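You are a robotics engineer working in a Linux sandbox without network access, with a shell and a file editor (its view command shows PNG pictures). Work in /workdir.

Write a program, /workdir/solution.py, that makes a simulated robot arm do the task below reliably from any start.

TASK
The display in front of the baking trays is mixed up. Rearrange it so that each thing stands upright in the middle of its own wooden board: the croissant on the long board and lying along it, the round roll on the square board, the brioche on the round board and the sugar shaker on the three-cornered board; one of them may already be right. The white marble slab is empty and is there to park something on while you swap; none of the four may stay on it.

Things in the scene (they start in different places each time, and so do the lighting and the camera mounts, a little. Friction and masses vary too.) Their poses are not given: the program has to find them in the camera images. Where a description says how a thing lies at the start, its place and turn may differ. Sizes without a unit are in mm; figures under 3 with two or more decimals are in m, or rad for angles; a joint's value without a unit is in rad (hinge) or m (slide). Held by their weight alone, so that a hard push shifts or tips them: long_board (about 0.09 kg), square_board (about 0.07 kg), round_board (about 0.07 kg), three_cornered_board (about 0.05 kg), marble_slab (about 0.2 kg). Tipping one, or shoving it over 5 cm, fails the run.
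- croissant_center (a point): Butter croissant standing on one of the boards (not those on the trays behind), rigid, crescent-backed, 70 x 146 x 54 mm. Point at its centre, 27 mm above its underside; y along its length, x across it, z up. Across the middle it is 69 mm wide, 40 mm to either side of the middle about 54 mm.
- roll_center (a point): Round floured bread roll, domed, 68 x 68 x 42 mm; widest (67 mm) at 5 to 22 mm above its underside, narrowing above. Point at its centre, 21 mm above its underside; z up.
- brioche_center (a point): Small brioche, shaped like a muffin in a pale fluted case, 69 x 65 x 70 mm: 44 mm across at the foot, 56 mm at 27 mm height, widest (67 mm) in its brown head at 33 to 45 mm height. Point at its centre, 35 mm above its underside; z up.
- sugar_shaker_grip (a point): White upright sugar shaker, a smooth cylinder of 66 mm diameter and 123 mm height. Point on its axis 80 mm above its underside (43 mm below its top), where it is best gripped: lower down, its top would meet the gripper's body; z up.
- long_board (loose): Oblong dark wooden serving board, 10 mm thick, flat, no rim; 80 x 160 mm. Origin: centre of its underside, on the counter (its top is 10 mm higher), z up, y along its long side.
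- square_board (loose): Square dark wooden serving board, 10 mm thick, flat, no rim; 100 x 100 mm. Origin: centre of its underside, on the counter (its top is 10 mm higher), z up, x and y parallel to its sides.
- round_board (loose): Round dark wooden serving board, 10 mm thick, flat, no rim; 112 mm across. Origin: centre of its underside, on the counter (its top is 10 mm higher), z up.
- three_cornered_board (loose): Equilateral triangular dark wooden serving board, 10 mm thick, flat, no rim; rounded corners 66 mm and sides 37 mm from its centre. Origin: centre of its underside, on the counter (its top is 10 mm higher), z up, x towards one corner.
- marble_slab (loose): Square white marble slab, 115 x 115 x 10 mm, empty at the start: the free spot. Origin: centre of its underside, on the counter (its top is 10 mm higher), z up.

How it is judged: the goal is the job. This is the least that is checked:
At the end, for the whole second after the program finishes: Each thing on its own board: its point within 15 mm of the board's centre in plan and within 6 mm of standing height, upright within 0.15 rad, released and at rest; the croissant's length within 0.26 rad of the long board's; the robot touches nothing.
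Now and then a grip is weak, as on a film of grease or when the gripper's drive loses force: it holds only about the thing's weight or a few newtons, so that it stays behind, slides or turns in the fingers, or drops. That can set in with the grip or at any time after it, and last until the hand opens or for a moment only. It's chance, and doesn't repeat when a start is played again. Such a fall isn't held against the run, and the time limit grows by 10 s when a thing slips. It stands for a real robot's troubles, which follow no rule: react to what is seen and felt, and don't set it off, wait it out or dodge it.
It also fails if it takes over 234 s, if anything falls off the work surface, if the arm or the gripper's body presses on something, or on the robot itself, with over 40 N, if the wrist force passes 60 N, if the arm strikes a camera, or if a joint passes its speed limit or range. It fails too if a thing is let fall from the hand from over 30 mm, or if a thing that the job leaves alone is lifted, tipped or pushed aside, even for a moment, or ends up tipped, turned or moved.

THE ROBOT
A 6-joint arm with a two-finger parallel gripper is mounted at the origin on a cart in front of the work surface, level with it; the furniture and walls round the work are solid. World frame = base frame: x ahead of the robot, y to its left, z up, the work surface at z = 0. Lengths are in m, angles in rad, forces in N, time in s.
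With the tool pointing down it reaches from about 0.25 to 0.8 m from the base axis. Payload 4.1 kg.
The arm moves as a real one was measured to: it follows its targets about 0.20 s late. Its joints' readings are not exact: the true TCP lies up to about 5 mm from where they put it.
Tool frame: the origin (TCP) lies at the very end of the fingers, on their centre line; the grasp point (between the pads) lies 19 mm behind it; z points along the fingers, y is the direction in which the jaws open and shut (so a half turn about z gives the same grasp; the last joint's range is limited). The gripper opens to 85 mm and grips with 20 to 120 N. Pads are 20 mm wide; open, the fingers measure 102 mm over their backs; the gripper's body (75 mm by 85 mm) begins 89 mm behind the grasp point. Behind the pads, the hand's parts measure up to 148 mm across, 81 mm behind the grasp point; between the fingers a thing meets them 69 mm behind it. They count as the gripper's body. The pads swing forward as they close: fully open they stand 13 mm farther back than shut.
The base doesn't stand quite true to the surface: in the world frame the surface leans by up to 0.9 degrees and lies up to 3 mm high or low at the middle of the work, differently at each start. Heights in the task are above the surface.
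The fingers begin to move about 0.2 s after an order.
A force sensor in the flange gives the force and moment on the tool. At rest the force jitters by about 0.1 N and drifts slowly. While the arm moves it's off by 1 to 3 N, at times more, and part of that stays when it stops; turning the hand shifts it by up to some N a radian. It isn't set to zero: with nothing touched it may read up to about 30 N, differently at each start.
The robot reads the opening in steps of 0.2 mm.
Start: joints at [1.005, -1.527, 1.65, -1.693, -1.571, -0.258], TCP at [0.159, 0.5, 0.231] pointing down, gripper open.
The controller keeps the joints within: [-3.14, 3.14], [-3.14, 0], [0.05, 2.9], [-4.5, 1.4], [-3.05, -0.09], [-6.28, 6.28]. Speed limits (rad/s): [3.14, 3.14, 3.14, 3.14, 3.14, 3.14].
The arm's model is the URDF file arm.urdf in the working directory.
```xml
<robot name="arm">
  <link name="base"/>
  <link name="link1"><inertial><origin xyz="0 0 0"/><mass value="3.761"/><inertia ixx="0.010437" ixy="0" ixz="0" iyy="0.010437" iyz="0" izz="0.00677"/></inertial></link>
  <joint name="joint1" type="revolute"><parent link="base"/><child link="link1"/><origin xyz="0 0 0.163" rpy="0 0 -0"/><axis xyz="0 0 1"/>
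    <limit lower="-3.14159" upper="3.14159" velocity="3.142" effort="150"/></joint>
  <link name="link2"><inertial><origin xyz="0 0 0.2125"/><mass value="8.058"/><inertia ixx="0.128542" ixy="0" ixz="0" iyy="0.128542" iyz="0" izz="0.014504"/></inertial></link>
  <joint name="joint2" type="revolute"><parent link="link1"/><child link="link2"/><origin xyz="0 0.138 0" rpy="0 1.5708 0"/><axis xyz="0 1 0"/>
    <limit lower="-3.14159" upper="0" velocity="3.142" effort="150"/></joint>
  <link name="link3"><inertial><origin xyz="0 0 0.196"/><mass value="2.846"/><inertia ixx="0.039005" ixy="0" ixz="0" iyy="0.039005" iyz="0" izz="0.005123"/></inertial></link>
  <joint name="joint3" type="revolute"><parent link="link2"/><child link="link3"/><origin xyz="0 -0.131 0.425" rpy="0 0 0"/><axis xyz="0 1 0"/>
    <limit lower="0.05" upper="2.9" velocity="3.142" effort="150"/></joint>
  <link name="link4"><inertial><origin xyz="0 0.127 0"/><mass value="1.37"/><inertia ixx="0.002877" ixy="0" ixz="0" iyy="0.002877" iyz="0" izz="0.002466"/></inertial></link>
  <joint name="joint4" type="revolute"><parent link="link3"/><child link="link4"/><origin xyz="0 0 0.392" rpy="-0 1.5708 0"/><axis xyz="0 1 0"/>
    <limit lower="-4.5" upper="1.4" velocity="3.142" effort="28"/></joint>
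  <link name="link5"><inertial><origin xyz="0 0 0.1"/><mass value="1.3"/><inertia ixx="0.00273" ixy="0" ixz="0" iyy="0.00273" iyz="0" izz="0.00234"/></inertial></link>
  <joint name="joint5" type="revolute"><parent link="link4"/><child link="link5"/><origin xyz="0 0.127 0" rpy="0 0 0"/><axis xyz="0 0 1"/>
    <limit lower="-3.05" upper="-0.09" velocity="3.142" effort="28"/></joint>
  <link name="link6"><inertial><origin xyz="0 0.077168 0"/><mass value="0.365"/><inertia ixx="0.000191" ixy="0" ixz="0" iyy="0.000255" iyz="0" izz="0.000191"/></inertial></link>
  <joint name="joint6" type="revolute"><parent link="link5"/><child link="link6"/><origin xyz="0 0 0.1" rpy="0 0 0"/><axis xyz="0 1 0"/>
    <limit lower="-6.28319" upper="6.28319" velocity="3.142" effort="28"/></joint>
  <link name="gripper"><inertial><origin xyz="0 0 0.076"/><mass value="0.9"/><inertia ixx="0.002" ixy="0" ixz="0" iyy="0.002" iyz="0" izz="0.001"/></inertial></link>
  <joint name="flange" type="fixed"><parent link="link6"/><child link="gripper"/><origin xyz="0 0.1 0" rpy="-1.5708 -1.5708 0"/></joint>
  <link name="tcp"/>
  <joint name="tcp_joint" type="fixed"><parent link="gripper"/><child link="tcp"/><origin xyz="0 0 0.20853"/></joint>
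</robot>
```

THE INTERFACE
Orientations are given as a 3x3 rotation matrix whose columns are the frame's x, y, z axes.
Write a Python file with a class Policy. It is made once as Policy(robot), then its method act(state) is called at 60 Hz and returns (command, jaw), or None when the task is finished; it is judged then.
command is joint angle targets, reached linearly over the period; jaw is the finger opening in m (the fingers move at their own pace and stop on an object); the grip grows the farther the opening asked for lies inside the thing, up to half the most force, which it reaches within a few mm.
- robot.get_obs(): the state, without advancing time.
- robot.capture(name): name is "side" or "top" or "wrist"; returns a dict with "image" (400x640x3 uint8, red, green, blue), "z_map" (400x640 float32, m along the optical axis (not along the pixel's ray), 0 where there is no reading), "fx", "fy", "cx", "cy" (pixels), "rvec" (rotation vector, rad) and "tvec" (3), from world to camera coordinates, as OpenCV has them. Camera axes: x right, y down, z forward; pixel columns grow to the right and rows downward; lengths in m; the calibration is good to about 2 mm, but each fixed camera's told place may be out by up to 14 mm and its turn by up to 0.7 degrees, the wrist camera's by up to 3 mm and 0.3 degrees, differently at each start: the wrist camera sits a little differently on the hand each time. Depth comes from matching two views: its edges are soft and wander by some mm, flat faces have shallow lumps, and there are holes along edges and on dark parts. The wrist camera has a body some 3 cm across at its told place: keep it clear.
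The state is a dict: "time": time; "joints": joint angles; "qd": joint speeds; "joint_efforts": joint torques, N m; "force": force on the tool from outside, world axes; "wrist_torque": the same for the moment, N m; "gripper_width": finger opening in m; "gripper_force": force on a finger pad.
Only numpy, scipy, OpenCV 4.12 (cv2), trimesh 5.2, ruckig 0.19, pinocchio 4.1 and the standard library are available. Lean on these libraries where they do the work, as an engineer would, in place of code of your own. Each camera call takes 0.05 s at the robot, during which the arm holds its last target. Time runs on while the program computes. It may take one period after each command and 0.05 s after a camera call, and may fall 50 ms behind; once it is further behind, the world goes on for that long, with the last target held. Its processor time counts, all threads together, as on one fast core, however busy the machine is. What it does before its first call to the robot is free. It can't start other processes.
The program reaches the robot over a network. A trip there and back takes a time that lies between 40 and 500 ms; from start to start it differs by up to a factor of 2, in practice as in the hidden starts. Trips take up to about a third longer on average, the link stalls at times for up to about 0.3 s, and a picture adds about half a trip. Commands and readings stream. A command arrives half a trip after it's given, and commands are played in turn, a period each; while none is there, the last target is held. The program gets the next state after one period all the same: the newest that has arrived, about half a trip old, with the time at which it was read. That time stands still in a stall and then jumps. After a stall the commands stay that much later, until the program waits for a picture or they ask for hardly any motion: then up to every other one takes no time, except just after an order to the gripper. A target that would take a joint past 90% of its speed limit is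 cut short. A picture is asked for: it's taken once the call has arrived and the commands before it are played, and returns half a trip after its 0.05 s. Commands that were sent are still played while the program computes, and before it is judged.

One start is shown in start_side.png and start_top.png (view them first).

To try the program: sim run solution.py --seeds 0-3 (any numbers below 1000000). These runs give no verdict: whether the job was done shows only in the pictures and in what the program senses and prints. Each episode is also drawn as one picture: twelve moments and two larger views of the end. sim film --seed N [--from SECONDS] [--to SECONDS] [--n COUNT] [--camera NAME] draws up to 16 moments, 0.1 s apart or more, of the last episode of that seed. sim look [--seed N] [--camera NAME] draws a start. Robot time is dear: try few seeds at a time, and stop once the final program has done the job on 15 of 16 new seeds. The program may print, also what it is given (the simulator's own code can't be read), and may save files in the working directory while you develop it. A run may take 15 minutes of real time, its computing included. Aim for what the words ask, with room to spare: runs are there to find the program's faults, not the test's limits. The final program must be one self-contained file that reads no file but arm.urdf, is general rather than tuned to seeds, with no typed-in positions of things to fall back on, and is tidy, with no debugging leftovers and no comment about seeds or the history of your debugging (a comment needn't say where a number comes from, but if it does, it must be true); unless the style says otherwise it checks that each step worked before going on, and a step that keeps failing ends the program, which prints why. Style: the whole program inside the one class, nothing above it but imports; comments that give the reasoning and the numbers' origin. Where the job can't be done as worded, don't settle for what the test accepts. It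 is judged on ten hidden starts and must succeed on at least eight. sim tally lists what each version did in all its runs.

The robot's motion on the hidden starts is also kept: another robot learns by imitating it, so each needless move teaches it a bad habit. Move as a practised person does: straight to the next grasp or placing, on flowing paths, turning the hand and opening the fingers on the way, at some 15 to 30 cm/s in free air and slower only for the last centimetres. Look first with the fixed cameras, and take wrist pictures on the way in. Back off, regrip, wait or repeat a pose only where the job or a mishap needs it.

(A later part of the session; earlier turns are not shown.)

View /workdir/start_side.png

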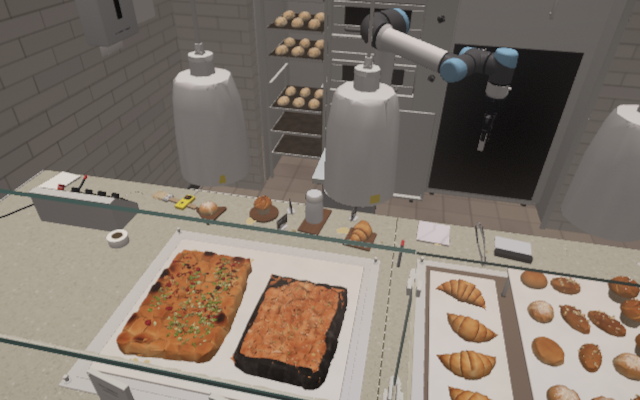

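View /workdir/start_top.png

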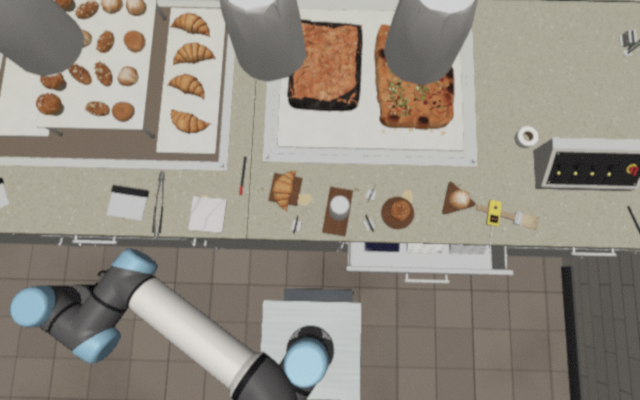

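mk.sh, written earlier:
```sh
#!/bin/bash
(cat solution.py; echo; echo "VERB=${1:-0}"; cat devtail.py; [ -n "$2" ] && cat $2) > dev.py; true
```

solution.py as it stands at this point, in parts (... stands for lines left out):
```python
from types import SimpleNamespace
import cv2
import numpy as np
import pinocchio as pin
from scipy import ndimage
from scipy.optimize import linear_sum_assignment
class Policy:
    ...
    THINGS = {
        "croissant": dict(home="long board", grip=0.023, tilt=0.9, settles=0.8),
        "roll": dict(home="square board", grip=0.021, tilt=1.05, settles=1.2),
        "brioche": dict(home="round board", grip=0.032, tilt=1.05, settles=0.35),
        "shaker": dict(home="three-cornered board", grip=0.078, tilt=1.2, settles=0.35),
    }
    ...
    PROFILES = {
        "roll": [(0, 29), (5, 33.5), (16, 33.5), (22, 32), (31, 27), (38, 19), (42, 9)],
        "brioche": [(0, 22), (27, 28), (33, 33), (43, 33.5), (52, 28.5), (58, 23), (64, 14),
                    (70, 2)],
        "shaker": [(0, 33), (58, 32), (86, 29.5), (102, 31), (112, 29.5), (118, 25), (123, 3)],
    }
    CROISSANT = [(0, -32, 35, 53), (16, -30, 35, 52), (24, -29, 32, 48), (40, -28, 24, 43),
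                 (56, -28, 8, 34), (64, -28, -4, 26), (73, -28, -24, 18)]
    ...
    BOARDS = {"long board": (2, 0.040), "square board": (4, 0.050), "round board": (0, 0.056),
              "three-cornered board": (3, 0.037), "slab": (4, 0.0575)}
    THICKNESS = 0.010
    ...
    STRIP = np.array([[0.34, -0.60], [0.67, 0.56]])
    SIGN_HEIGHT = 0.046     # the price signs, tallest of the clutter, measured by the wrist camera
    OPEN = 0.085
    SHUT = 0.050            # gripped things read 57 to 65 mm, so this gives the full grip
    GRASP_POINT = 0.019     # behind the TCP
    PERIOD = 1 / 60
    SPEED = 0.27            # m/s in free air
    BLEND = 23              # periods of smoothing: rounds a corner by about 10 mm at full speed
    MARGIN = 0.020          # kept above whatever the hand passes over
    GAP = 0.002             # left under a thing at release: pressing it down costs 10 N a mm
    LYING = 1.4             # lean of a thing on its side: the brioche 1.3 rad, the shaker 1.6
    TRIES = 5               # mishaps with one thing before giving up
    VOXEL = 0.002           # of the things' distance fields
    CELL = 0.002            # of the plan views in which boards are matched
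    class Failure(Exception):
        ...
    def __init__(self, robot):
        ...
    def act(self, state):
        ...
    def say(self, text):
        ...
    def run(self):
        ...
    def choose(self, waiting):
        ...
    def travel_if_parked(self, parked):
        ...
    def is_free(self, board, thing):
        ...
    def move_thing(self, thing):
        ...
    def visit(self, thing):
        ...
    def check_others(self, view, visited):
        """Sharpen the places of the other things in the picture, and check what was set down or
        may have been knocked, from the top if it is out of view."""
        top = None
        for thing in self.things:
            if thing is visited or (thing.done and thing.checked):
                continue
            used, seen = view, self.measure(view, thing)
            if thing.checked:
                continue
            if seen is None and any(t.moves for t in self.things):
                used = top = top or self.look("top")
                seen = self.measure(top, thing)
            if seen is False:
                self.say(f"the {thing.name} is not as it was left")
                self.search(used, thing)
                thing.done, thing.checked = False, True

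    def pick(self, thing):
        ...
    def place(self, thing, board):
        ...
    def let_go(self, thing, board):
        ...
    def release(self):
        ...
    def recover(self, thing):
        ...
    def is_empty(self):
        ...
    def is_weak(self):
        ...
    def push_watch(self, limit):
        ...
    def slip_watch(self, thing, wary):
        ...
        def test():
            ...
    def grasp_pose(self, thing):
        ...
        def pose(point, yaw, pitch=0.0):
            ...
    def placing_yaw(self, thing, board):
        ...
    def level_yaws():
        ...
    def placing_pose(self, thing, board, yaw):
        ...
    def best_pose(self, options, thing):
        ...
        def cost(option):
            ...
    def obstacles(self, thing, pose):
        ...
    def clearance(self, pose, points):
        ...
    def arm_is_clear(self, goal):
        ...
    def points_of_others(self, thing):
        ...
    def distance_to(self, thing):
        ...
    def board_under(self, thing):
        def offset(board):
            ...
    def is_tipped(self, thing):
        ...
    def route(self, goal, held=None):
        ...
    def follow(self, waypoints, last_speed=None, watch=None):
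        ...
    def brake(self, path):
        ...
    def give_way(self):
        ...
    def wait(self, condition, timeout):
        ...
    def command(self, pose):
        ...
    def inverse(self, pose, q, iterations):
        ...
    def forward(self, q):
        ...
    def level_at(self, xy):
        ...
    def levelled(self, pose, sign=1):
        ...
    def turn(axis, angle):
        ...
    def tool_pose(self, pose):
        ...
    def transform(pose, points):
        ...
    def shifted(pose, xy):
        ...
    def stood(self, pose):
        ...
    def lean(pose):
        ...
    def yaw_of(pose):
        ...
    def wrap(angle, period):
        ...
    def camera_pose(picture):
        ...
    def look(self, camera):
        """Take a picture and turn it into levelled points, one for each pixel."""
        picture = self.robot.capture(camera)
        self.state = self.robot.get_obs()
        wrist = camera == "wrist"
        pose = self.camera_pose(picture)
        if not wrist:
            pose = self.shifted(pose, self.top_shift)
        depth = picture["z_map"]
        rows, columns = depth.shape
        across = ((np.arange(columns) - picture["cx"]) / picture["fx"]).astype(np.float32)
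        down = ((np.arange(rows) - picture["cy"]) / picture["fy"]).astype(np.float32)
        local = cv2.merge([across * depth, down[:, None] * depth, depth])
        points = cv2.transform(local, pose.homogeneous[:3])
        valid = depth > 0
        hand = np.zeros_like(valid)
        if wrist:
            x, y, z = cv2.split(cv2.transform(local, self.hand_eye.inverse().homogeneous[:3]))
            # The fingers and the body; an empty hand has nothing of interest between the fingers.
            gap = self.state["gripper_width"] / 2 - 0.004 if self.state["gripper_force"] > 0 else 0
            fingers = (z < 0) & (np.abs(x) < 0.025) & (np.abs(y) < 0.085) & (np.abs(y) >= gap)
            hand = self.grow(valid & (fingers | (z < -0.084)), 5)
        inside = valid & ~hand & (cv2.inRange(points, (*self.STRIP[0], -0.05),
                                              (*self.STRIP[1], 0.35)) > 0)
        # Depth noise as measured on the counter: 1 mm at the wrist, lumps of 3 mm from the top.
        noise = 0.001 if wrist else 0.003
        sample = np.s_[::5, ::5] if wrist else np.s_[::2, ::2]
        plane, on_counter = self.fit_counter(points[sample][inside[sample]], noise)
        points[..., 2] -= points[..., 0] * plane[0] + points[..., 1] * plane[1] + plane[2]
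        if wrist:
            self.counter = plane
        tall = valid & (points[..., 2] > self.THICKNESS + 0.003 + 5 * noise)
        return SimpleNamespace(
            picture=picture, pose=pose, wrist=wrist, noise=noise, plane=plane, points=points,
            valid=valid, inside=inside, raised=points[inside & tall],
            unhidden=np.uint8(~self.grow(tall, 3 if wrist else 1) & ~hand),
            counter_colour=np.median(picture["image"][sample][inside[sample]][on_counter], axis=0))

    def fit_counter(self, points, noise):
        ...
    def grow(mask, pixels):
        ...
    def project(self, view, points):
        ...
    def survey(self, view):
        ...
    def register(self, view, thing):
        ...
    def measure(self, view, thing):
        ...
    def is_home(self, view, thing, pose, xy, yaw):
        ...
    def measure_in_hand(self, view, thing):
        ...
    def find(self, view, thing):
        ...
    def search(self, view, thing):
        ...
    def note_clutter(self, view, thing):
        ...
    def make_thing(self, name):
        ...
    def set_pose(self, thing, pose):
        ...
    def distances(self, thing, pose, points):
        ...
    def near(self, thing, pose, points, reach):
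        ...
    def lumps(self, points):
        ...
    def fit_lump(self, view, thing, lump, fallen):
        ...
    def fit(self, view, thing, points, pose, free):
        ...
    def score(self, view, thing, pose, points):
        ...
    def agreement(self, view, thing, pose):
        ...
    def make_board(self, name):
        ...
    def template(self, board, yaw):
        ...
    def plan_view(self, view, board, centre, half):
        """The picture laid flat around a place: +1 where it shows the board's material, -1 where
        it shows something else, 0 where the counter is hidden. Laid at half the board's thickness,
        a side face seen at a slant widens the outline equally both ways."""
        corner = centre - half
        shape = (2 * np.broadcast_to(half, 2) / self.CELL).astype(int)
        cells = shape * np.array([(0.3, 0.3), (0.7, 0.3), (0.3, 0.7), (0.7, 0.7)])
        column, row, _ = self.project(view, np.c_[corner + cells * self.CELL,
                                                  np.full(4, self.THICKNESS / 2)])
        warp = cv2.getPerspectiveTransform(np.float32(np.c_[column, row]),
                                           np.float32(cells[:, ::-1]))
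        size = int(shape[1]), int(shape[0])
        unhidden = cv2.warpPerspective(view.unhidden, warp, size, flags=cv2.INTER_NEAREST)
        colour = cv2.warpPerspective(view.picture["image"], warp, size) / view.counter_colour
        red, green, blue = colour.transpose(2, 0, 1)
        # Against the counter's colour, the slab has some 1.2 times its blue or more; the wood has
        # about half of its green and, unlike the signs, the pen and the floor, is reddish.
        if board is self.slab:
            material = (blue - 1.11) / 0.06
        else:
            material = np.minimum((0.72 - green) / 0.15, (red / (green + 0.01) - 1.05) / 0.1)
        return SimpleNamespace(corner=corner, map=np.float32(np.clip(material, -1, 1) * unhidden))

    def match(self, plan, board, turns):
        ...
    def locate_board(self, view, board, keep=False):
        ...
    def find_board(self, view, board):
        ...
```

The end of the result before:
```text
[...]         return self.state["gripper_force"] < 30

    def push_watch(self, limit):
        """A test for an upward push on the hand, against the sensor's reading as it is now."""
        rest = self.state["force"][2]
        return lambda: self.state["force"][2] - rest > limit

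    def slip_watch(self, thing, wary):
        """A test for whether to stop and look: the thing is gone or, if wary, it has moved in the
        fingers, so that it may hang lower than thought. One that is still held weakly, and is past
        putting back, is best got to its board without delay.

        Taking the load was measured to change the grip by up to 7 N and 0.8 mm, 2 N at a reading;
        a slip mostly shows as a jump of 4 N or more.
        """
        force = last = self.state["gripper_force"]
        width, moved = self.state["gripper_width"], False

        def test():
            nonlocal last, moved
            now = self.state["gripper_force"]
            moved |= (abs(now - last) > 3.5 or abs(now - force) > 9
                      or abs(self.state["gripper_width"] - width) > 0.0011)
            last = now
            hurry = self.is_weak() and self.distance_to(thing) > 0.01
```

```bash
cd /workdir; python3 - <<'E'
s=open('solution.py').read()
def rep(a,b):
    global s
    assert a in s,a
    s=s.replace(a,b)
rep("# Depth noise as measured on the counter: 1 mm at the wrist, lumps of 3 mm from the top.","# Depth noise on the counter was measured at 1 mm from the wrist, 3 to 4 mm from the top.")
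rep("about half of its green and, unlike","half of its green or less and, unlike")
rep("the slab has some 1.2 times","the slab has 1.2 times")
rep("Sharpen the places of the other things in the picture, and check what was set down or","Sharpen the places of the other things in the picture, and check what was set down or")
open('solution.py','w').write(s)
E
awk 'length>100' solution.py; sim run solution.py --seeds 100-107 > f1.txt; grep -v -e 'stands on' f1.txt
```

```text
seed 100: ran (53.11 s, 0.38 s of it while the program computed)
  peaks (forces smoothed over 0.04 s; joint_speed as a share of its limit): {'wrist_N': 24.38, 'joint_speed': 0.23}
  printed:
      4.0 s  roll to the slab
     14.1 s  brioche to the round board
     22.7 s  the brioche is 0 mm from its board's centre
     22.7 s  shaker to the three-cornered board
     31.6 s  the shaker is 3 mm from its board's centre
     31.6 s  croissant to the long board
     41.9 s  the croissant is 3 mm from its board's centre
     41.9 s  roll to the square board
     51.6 s  the roll is 2 mm from its board's centre
     51.6 s  all four stand on their own boards
seed 101: ran (45.26 s, 0.38 s of it while the program computed)
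  peaks (forces smoothed over 0.04 s; joint_speed as a share of its limit): {'wrist_N': 19.65, 'joint_speed': 0.23}
  printed:
      3.9 s  the brioche is 3 mm from its board's centre
      3.9 s  roll to the slab
     13.5 s  shaker to the three-cornered board
     23.2 s  the shaker is 1 mm from its board's centre
     23.2 s  croissant to the long board
     26.5 s  the croissant moved in the fingers
     34.7 s  the croissant is 4 mm from its board's centre
     34.7 s  roll to the square board
     43.8 s  the roll is 2 mm from its board's centre
     43.8 s  all four stand on their own boards
seed 102: ran (45.79 s, 0.34 s of it while the program computed)
  peaks (forces smoothed over 0.04 s; joint_speed as a share of its limit): {'wrist_N': 23.03, 'joint_speed': 0.22}
  printed:
      3.7 s  roll to the slab
     14.3 s  the brioche is 8 mm from its board's centre
     14.3 s  shaker to the three-cornered board
     26.0 s  the shaker is 3 mm from its board's centre
     26.0 s  croissant to the long board
     37.0 s  the croissant is 2 mm from its board's centre
     37.0 s  roll to the square board
     44.3 s  the roll is 1 mm from its board's centre
     44.3 s  all four stand on their own boards
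seed 103: ran (49.06 s, 0.38 s of it while the program computed)
  peaks (forces smoothed over 0.04 s; joint_speed as a share of its limit): {'wrist_N': 23.28, 'joint_speed': 0.24}
  printed:
      3.0 s  shaker to the slab
     15.1 s  croissant to the long board
     23.9 s  the croissant is 3 mm from its board's centre
     23.9 s  roll to the square board
     32.5 s  the roll is 6 mm from its board's centre
     32.5 s  brioche to the round board
     40.6 s  the brioche is 1 mm from its board's centre
     40.6 s  shaker to the three-cornered board
     47.6 s  the shaker is 3 mm from its board's centre
     47.6 s  all four stand on their own boards
seed 104: ran (51.91 s, 0.33 s of it while the program computed)
  peaks (forces smoothed over 0.04 s; joint_speed as a share of its limit): {'wrist_N': 23.66, 'joint_speed': 0.24}
  printed:
      3.1 s  roll to the slab
     13.3 s  brioche to the round board
     25.5 s  the brioche is 5 mm from its board's centre
     25.5 s  shaker to the three-cornered board
     34.7 s  the shaker is 3 mm from its board's centre
     34.7 s  croissant to the long board
     43.4 s  the croissant is 2 mm from its board's centre
     43.4 s  roll to the square board
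     50.5 s  the roll is 1 mm from its board's centre
     50.5 s  all four stand on their own boards
seed 105: ran (43.38 s, 0.31 s of it while the program computed)
  peaks (forces smoothed over 0.04 s; joint_speed as a share of its limit): {'wrist_N': 22.4, 'joint_speed': 0.22}
  printed:
      3.1 s  the brioche is 9 mm from its board's centre
      3.1 s  shaker to the slab
      5.6 s  the shaker moved in the fingers
     14.0 s  croissant to the long board
     26.1 s  the croissant is 5 mm from its board's centre
     26.1 s  roll to the square board
     35.0 s  the roll is 2 mm from its board's centre
     35.0 s  shaker to the three-cornered board
     42.0 s  the shaker is 2 mm from its board's centre
     42.0 s  all four stand on their own boards
seed 106: ran (53.08 s, 0.31 s of it while the program computed)
  peaks (forces smoothed over 0.04 s; joint_speed as a share of its limit): {'wrist_N': 22.06, 'joint_speed': 0.28}
  printed:
      3.2 s  brioche to the slab
     13.7 s  shaker to the three-cornered board
     25.7 s  the shaker is 5 mm from its board's centre
     25.7 s  croissant to the long board
     35.6 s  the croissant is 2 mm from its board's centre
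     35.6 s  roll to the square board
     39.0 s  the roll moved in the fingers
     44.7 s  the roll is 3 mm from its board's centre
     44.7 s  brioche to the round board
     51.6 s  the brioche is 2 mm from its board's centre
     51.6 s  all four stand on their own boards
seed 107: ran (39.45 s, 0.33 s of it while the program computed)
  peaks (forces smoothed over 0.04 s; joint_speed as a share of its limit): {'wrist_N': 23.75, 'joint_speed': 0.22}
  printed:
      3.5 s  the brioche is 4 mm from its board's centre
      3.5 s  roll to the slab
     12.5 s  shaker to the three-cornered board
     22.6 s  the shaker is 2 mm from its board's centre
     22.6 s  croissant to the long board
     31.2 s  the croissant is 1 mm from its board's centre
     31.2 s  roll to the square board
     38.0 s  the roll is 0 mm from its board's centre
     38.0 s  all four stand on their own boards
seed 100 drawn, picture: /workdir/pics/film_75_100.png
seed 101 drawn, picture: /workdir/pics/film_75_101.png
seed 102 drawn, picture: /workdir/pics/film_75_102.png
seed 103 drawn, picture: /workdir/pics/film_75_103.png
seed 104 drawn, picture: /workdir/pics/film_75_104.png
seed 105 drawn, picture: /workdir/pics/film_75_105.png
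seed 106 drawn, picture: /workdir/pics/film_75_106.png
seed 107 drawn, picture: /workdir/pics/film_75_107.png
8 run
```

```bash
cd /workdir; sim run solution.py --seeds 108-115 > f2.txt; grep -v -e 'stands on' -e ' to the ' f2.txt
python3 - <<'E'
import cv2,glob,numpy as np
ims=[]
for s in range(100,116):
    f=sorted(glob.glob(f'pics/film_*_{s}.png'))[-1];im=cv2.imread(f)[675+150:675+290,640:1160];im=cv2.resize(im,None,fx=1.5,fy=1.5,interpolation=cv2.INTER_CUBIC);cv2.putText(im,str(s),(5,20),0,.7,(0,0,255),2);ims.append(im)
cv2.imwrite('a.png',np.vstack([np.hstack(ims[i:i+2]) for i in range(0,16,2)]))
E
```

View /workdir/a.png

```text
seed 108: ran (52.34 s, 0.46 s of it while the program computed)
  peaks (forces smoothed over 0.04 s; joint_speed as a share of its limit): {'wrist_N': 22.95, 'joint_speed': 0.26}
  printed:
     21.0 s  the shaker is 2 mm from its board's centre
     31.8 s  the croissant is 5 mm from its board's centre
     41.5 s  the roll is 6 mm from its board's centre
     50.9 s  the brioche is 0 mm from its board's centre
     50.9 s  all four stand on their own boards
seed 109: ran (49.3 s, 0.39 s of it while the program computed)
  peaks (forces smoothed over 0.04 s; joint_speed as a share of its limit): {'wrist_N': 26.16, 'joint_speed': 0.25}
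  printed:
     17.5 s  the brioche is 10 mm from its board's centre
     20.4 s  the shaker moved in the fingers
     26.8 s  the shaker is 2 mm from its board's centre
     37.5 s  the croissant is 5 mm from its board's centre
     47.8 s  the roll is 4 mm from its board's centre
     47.8 s  all four stand on their own boards
seed 110: ran (54.97 s, 0.43 s of it while the program computed)
  peaks (forces smoothed over 0.04 s; joint_speed as a share of its limit): {'wrist_N': 22.82, 'joint_speed': 0.23}
  printed:
     23.1 s  the brioche is 2 mm from its board's centre
     33.3 s  the shaker is 0 mm from its board's centre
     43.6 s  the croissant is 7 mm from its board's centre
     53.5 s  the roll is 0 mm from its board's centre
     53.5 s  all four stand on their own boards
seed 111: ran (50.68 s, 0.38 s of it while the program computed)
  peaks (forces smoothed over 0.04 s; joint_speed as a share of its limit): {'wrist_N': 20.85, 'joint_speed': 0.22}
  printed:
      7.3 s  the shaker moved in the fingers
     22.6 s  the croissant is 13 mm from its board's centre
     34.0 s  the roll is 6 mm from its board's centre
     41.5 s  the brioche is 1 mm from its board's centre
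     49.2 s  the shaker is 4 mm from its board's centre
     49.2 s  all four stand on their own boards
seed 112: ran (48.22 s, 0.38 s of it while the program computed)
  peaks (forces smoothed over 0.04 s; joint_speed as a share of its limit): {'wrist_N': 25.21, 'joint_speed': 0.27}
  printed:
      3.7 s  the brioche is 2 mm from its board's centre
     19.7 s  the croissant moved in the fingers
     26.4 s  the croissant is 2 mm from its board's centre
     30.8 s  the roll moved in the fingers
     39.4 s  the roll is 1 mm from its board's centre
     46.7 s  the shaker is 2 mm from its board's centre
     46.7 s  all four stand on their own boards
seed 113: ran (52.51 s, 0.32 s of it while the program computed)
  peaks (forces smoothed over 0.04 s; joint_speed as a share of its limit): {'wrist_N': 29.34, 'joint_speed': 0.23}
  printed:
     25.2 s  the croissant is 5 mm from its board's centre
     34.2 s  the roll is 4 mm from its board's centre
     43.5 s  the brioche is 3 mm from its board's centre
     51.0 s  the shaker is 3 mm from its board's centre
     51.0 s  all four stand on their own boards
seed 114: ran (38.86 s, 0.37 s of it while the program computed)
  peaks (forces smoothed over 0.04 s; joint_speed as a share of its limit): {'wrist_N': 24.06, 'joint_speed': 0.21}
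  printed:
     11.5 s  the brioche is 9 mm from its board's centre
     19.8 s  the shaker is 1 mm from its board's centre
     23.4 s  the croissant moved in the fingers
     29.7 s  the croissant is 3 mm from its board's centre
     37.4 s  the roll is 2 mm from its board's centre
     37.4 s  all four stand on their own boards
seed 115: ran (48.9 s, 0.37 s of it while the program computed)
  peaks (forces smoothed over 0.04 s; joint_speed as a share of its limit): {'wrist_N': 25.25, 'joint_speed': 0.24}
  printed:
     21.0 s  the brioche is 6 mm from its board's centre
     30.1 s  the shaker is 1 mm from its board's centre
     39.5 s  the croissant is 4 mm from its board's centre
     47.5 s  the roll is 1 mm from its board's centre
     47.5 s  all four stand on their own boards
seed 108 drawn, picture: /workdir/pics/film_83_108.png
seed 109 drawn, picture: /workdir/pics/film_83_109.png
seed 110 drawn, picture: /workdir/pics/film_83_110.png
seed 111 drawn, picture: /workdir/pics/film_83_111.png
seed 112 drawn, picture: /workdir/pics/film_83_112.png
seed 113 drawn, picture: /workdir/pics/film_83_113.png
seed 114 drawn, picture: /workdir/pics/film_83_114.png
seed 115 drawn, picture: /workdir/pics/film_83_115.png
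8 run
```

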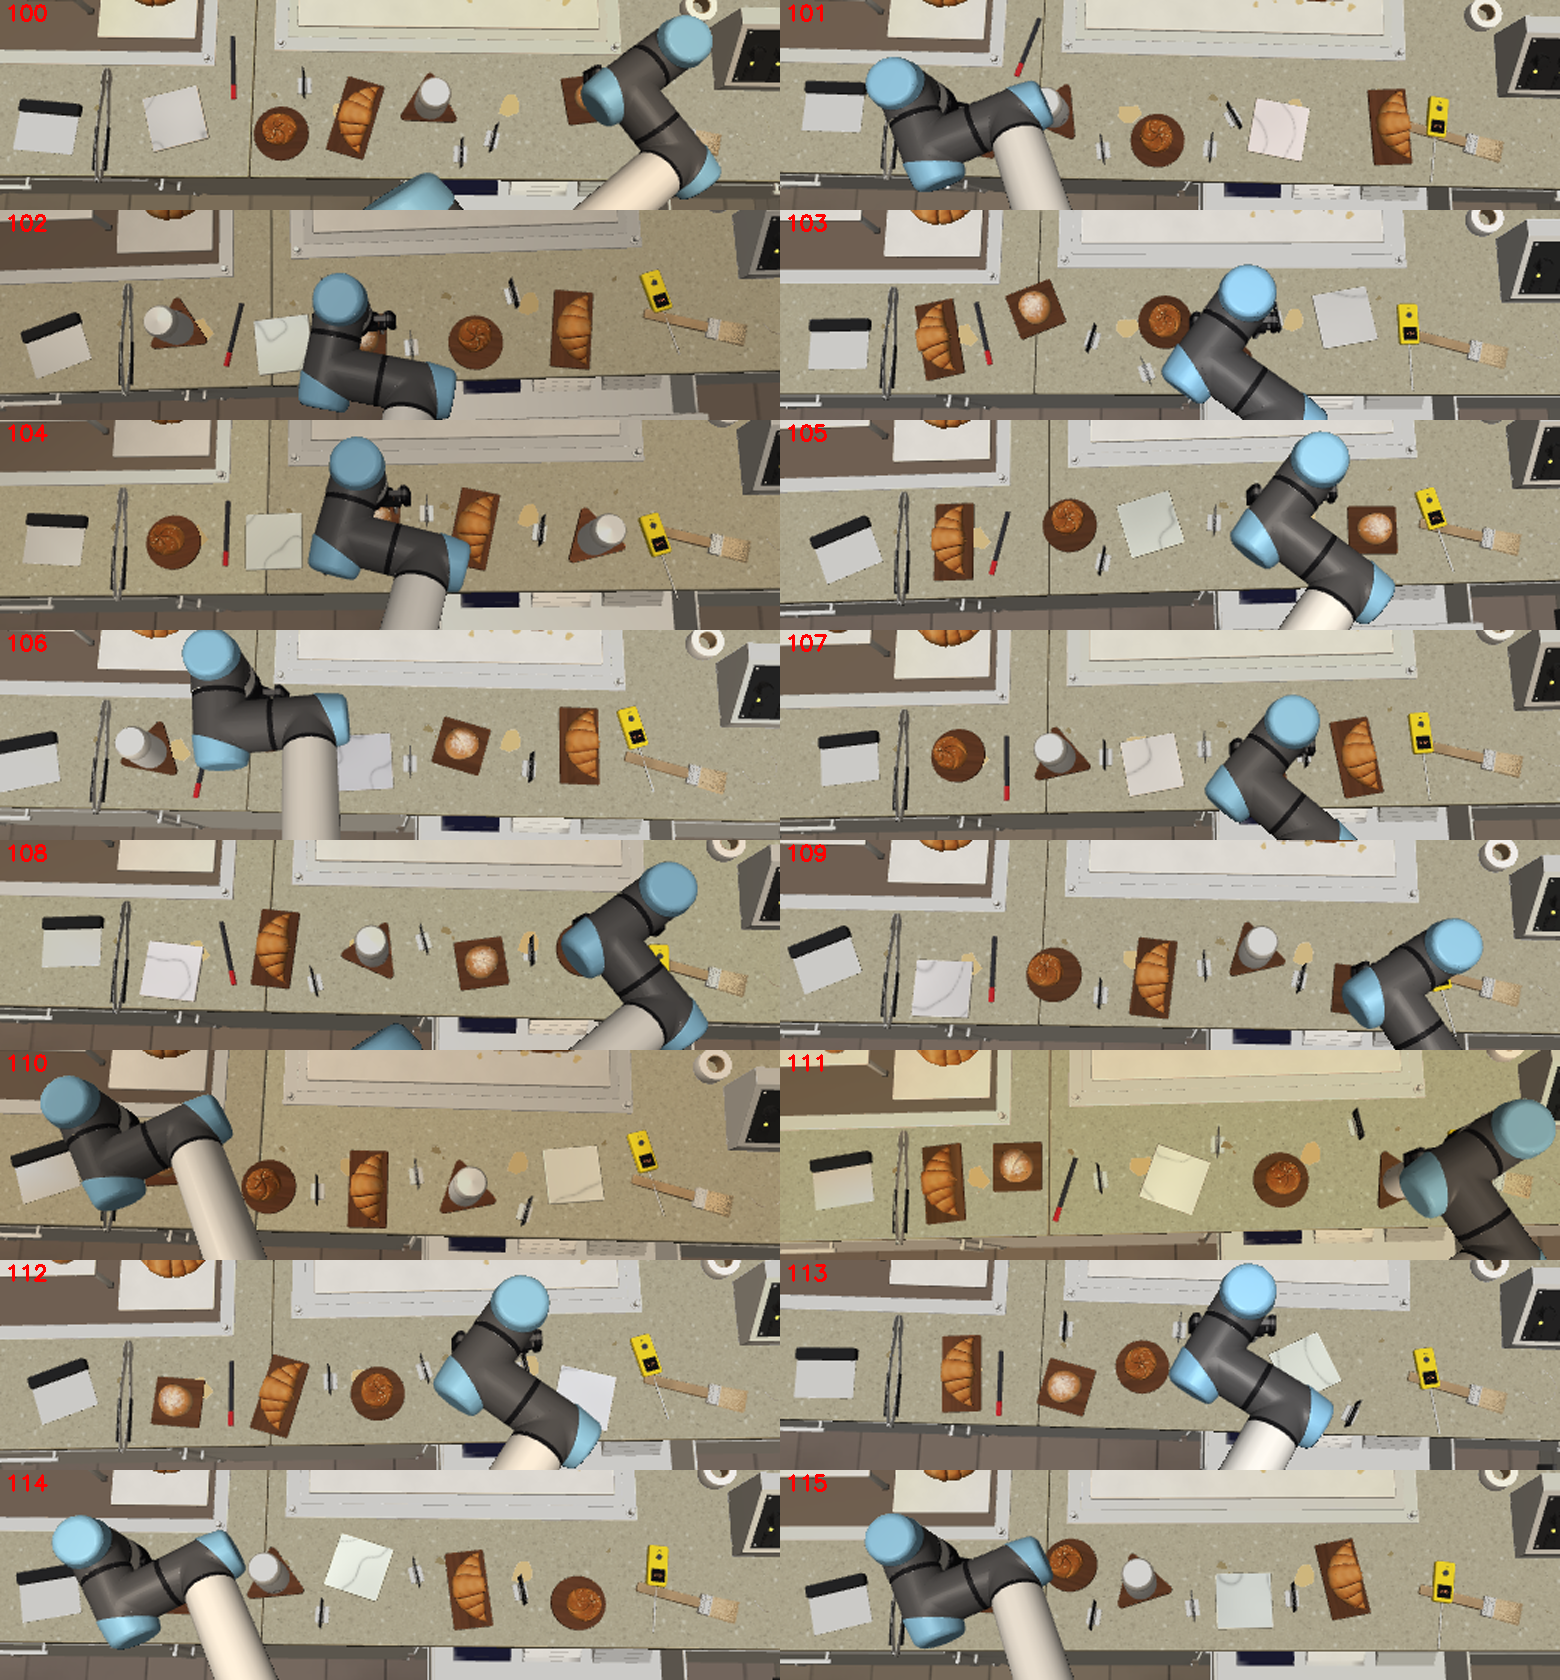

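```bash
cd /workdir; sim film --seed 111 --from 18 --to 31 --n 12 --camera wrist; for s in $(seq 100 115); do sim film --seed $s --from 0 --to 60 --n 2 --camera top; done | tail -1; python3 - <<'E'
import cv2,glob,numpy as np,os
ims=[]
for s in range(100,116):
    f=max(glob.glob(f'pics/part_*_{s}.png'),key=os.path.getmtime);im=cv2.imread(f)
    if s==100: print(im.shape)
    w=im.shape[1]//2 if im.shape[1]!=1200 or im.shape[0]>300 else 300
    a,b=im[:,:w],im[:,w:2*w];h=a.shape[0];d=cv2.absdiff(a,b).max(2)
    o=a.copy();o[d>30]=(255,0,255);o=o[int(.36*h):int(.64*h),int(.1*w):int(.9*w)];ims.append(cv2.resize(o,(780,200),interpolation=0))
cv2.imwrite('a.png',np.vstack([np.hstack(ims[i:i+2]) for i in range(0,16,2)]))
E
sim tally | tail -30
```

View /workdir/a.png

View /workdir/pics/part_8_111.png

```text
picture: /workdir/pics/part_8_111.png
picture: /workdir/pics/part_24_115.png
(450, 1200, 3)
versions 1-6: 36 runs
version 7, dev.py: 4 runs, on seeds 3-6; peak wrist force 40 N, highest fall 1 mm, largest shift of a thing to be left alone 0 mm
version 8, dev.py: 1 runs, on seeds 7; peak wrist force 57 N, highest fall 0 mm, largest shift of a thing to be left alone 0 mm
version 9, dev.py: 4 runs, on seeds 8-11; peak wrist force 28 N, highest fall 0 mm, largest shift of a thing to be left alone 0 mm
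version 10, dev.py: 1 runs, on seeds 8; peak wrist force 28 N, highest fall 1 mm, largest shift of a thing to be left alone 0 mm
version 11, dev.py: 4 runs, on seeds 9-12; peak wrist force 28 N, highest fall 1 mm, largest shift of a thing to be left alone 0 mm
version 12, dev.py: 1 runs, on seeds 13; peak wrist force 11 N, highest fall 70 mm, largest shift of a thing to be left alone 0 mm
version 13, dev.py: 4 runs, on seeds 13-16; peak wrist force 62 N, highest fall 975 mm, largest shift of a thing to be left alone 70 mm
version 14, dev.py: 4 runs, on seeds 16-19; peak wrist force 39 N, highest fall 692 mm, largest shift of a thing to be left alone 80 mm
version 15, dev.py: 3 runs, on seeds 20-22; peak wrist force 27 N, highest fall 86 mm, largest shift of a thing to be left alone 56 mm
version 16, dev.py: 1 runs, on seeds 18; peak wrist force 24 N, highest fall 27 mm, largest shift of a thing to be left alone 3 mm
version 17, dev.py: 4 runs, on seeds 23-26; peak wrist force 24 N, highest fall 1 mm, largest shift of a thing to be left alone 0 mm
version 18, solution.py as it stands: 16 runs, on seeds 100-115; peak wrist force 29 N, highest fall 1 mm, largest shift of a thing to be left alone 0 mm
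```

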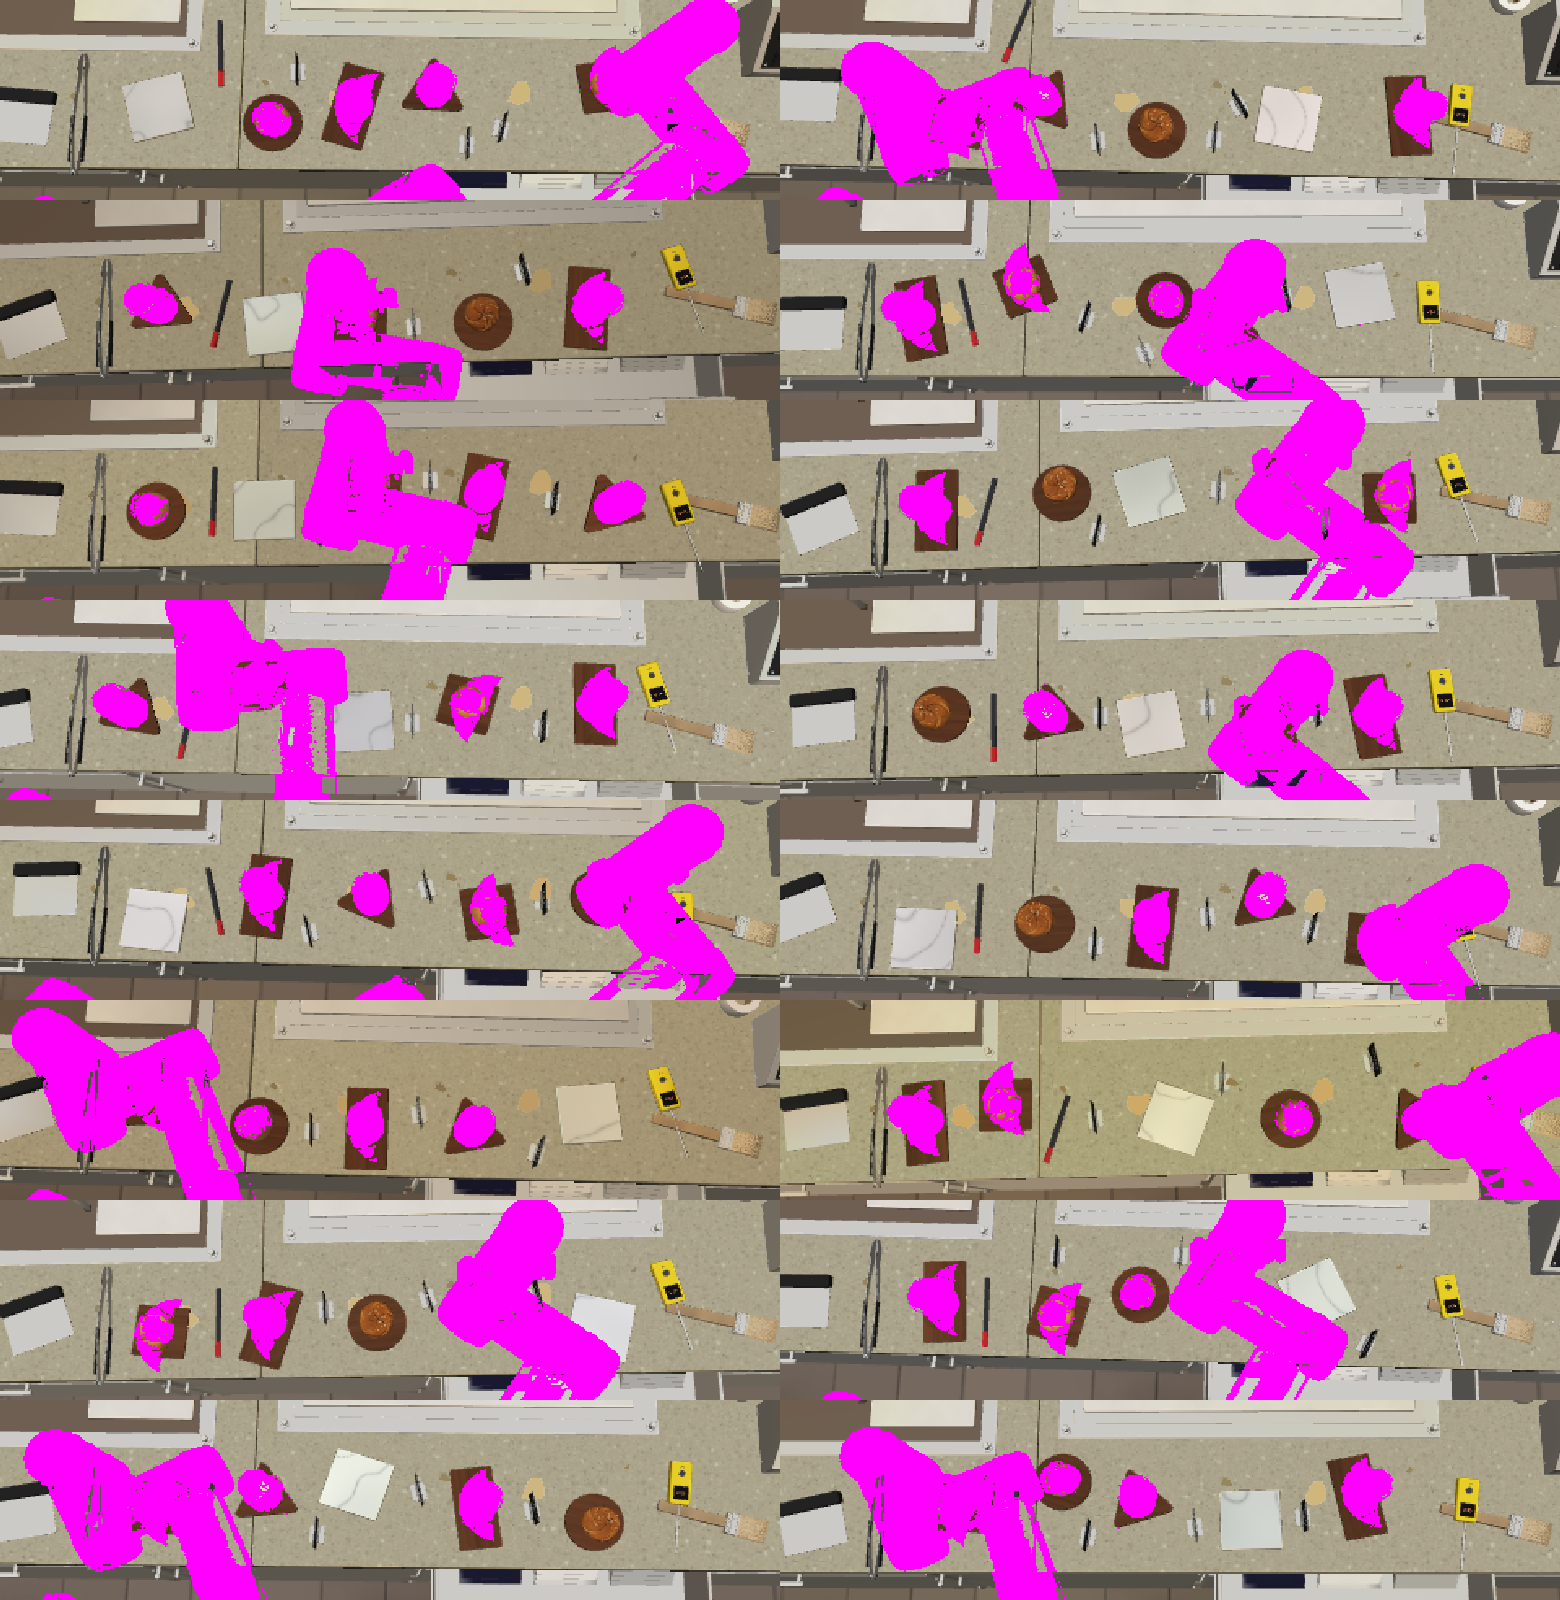

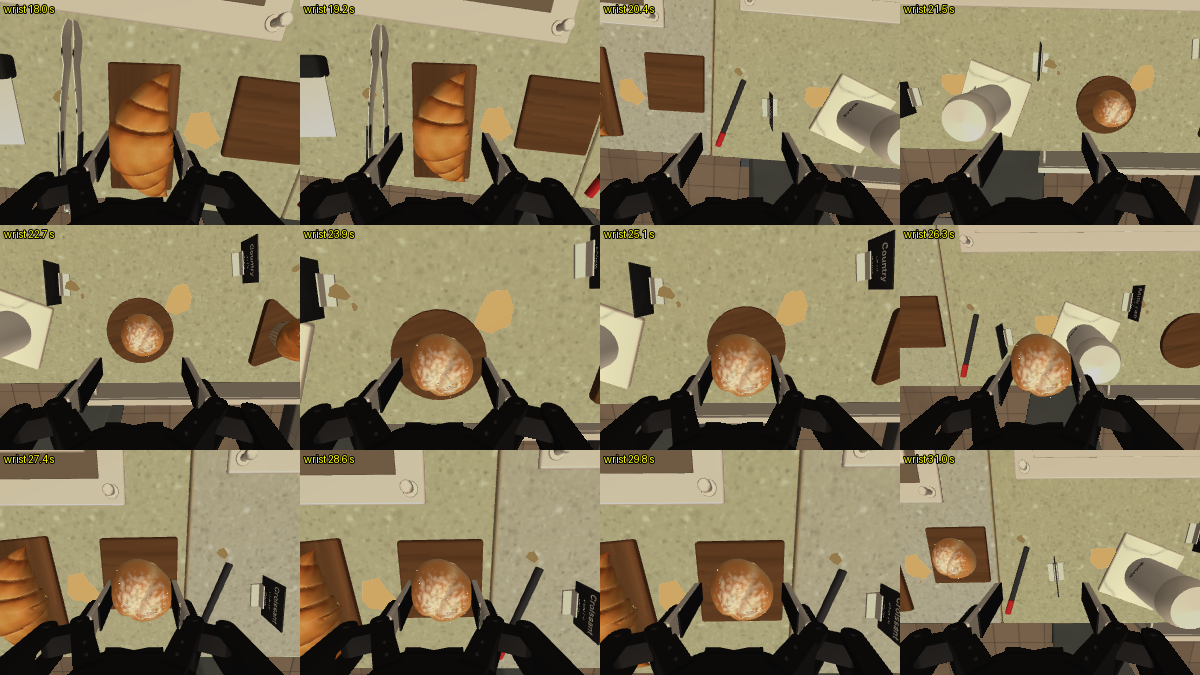

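```bash
cd /workdir; mkdir -p /tmp/dev; mv data probe*.py v?.py t?.py util.py plot.py grips.py dev.py devtail.py drop*.py exp1.py audit.py mk.sh *.txt a.png b.png c.png __pycache__ /tmp/dev/; ls; sim tally | tail -1; grep -n -i -E 'seed|debug|pickle' solution.py
```

```text
arm.urdf
pics
solution.py
start_side.png
start_top.png
version 18, solution.py as it stands: 16 runs, on seeds 100-115; peak wrist force 29 N, highest fall 1 mm, largest shift of a thing to be left alone 0 mm
mv: cannot stat '__pycache__': No such file or directory
```

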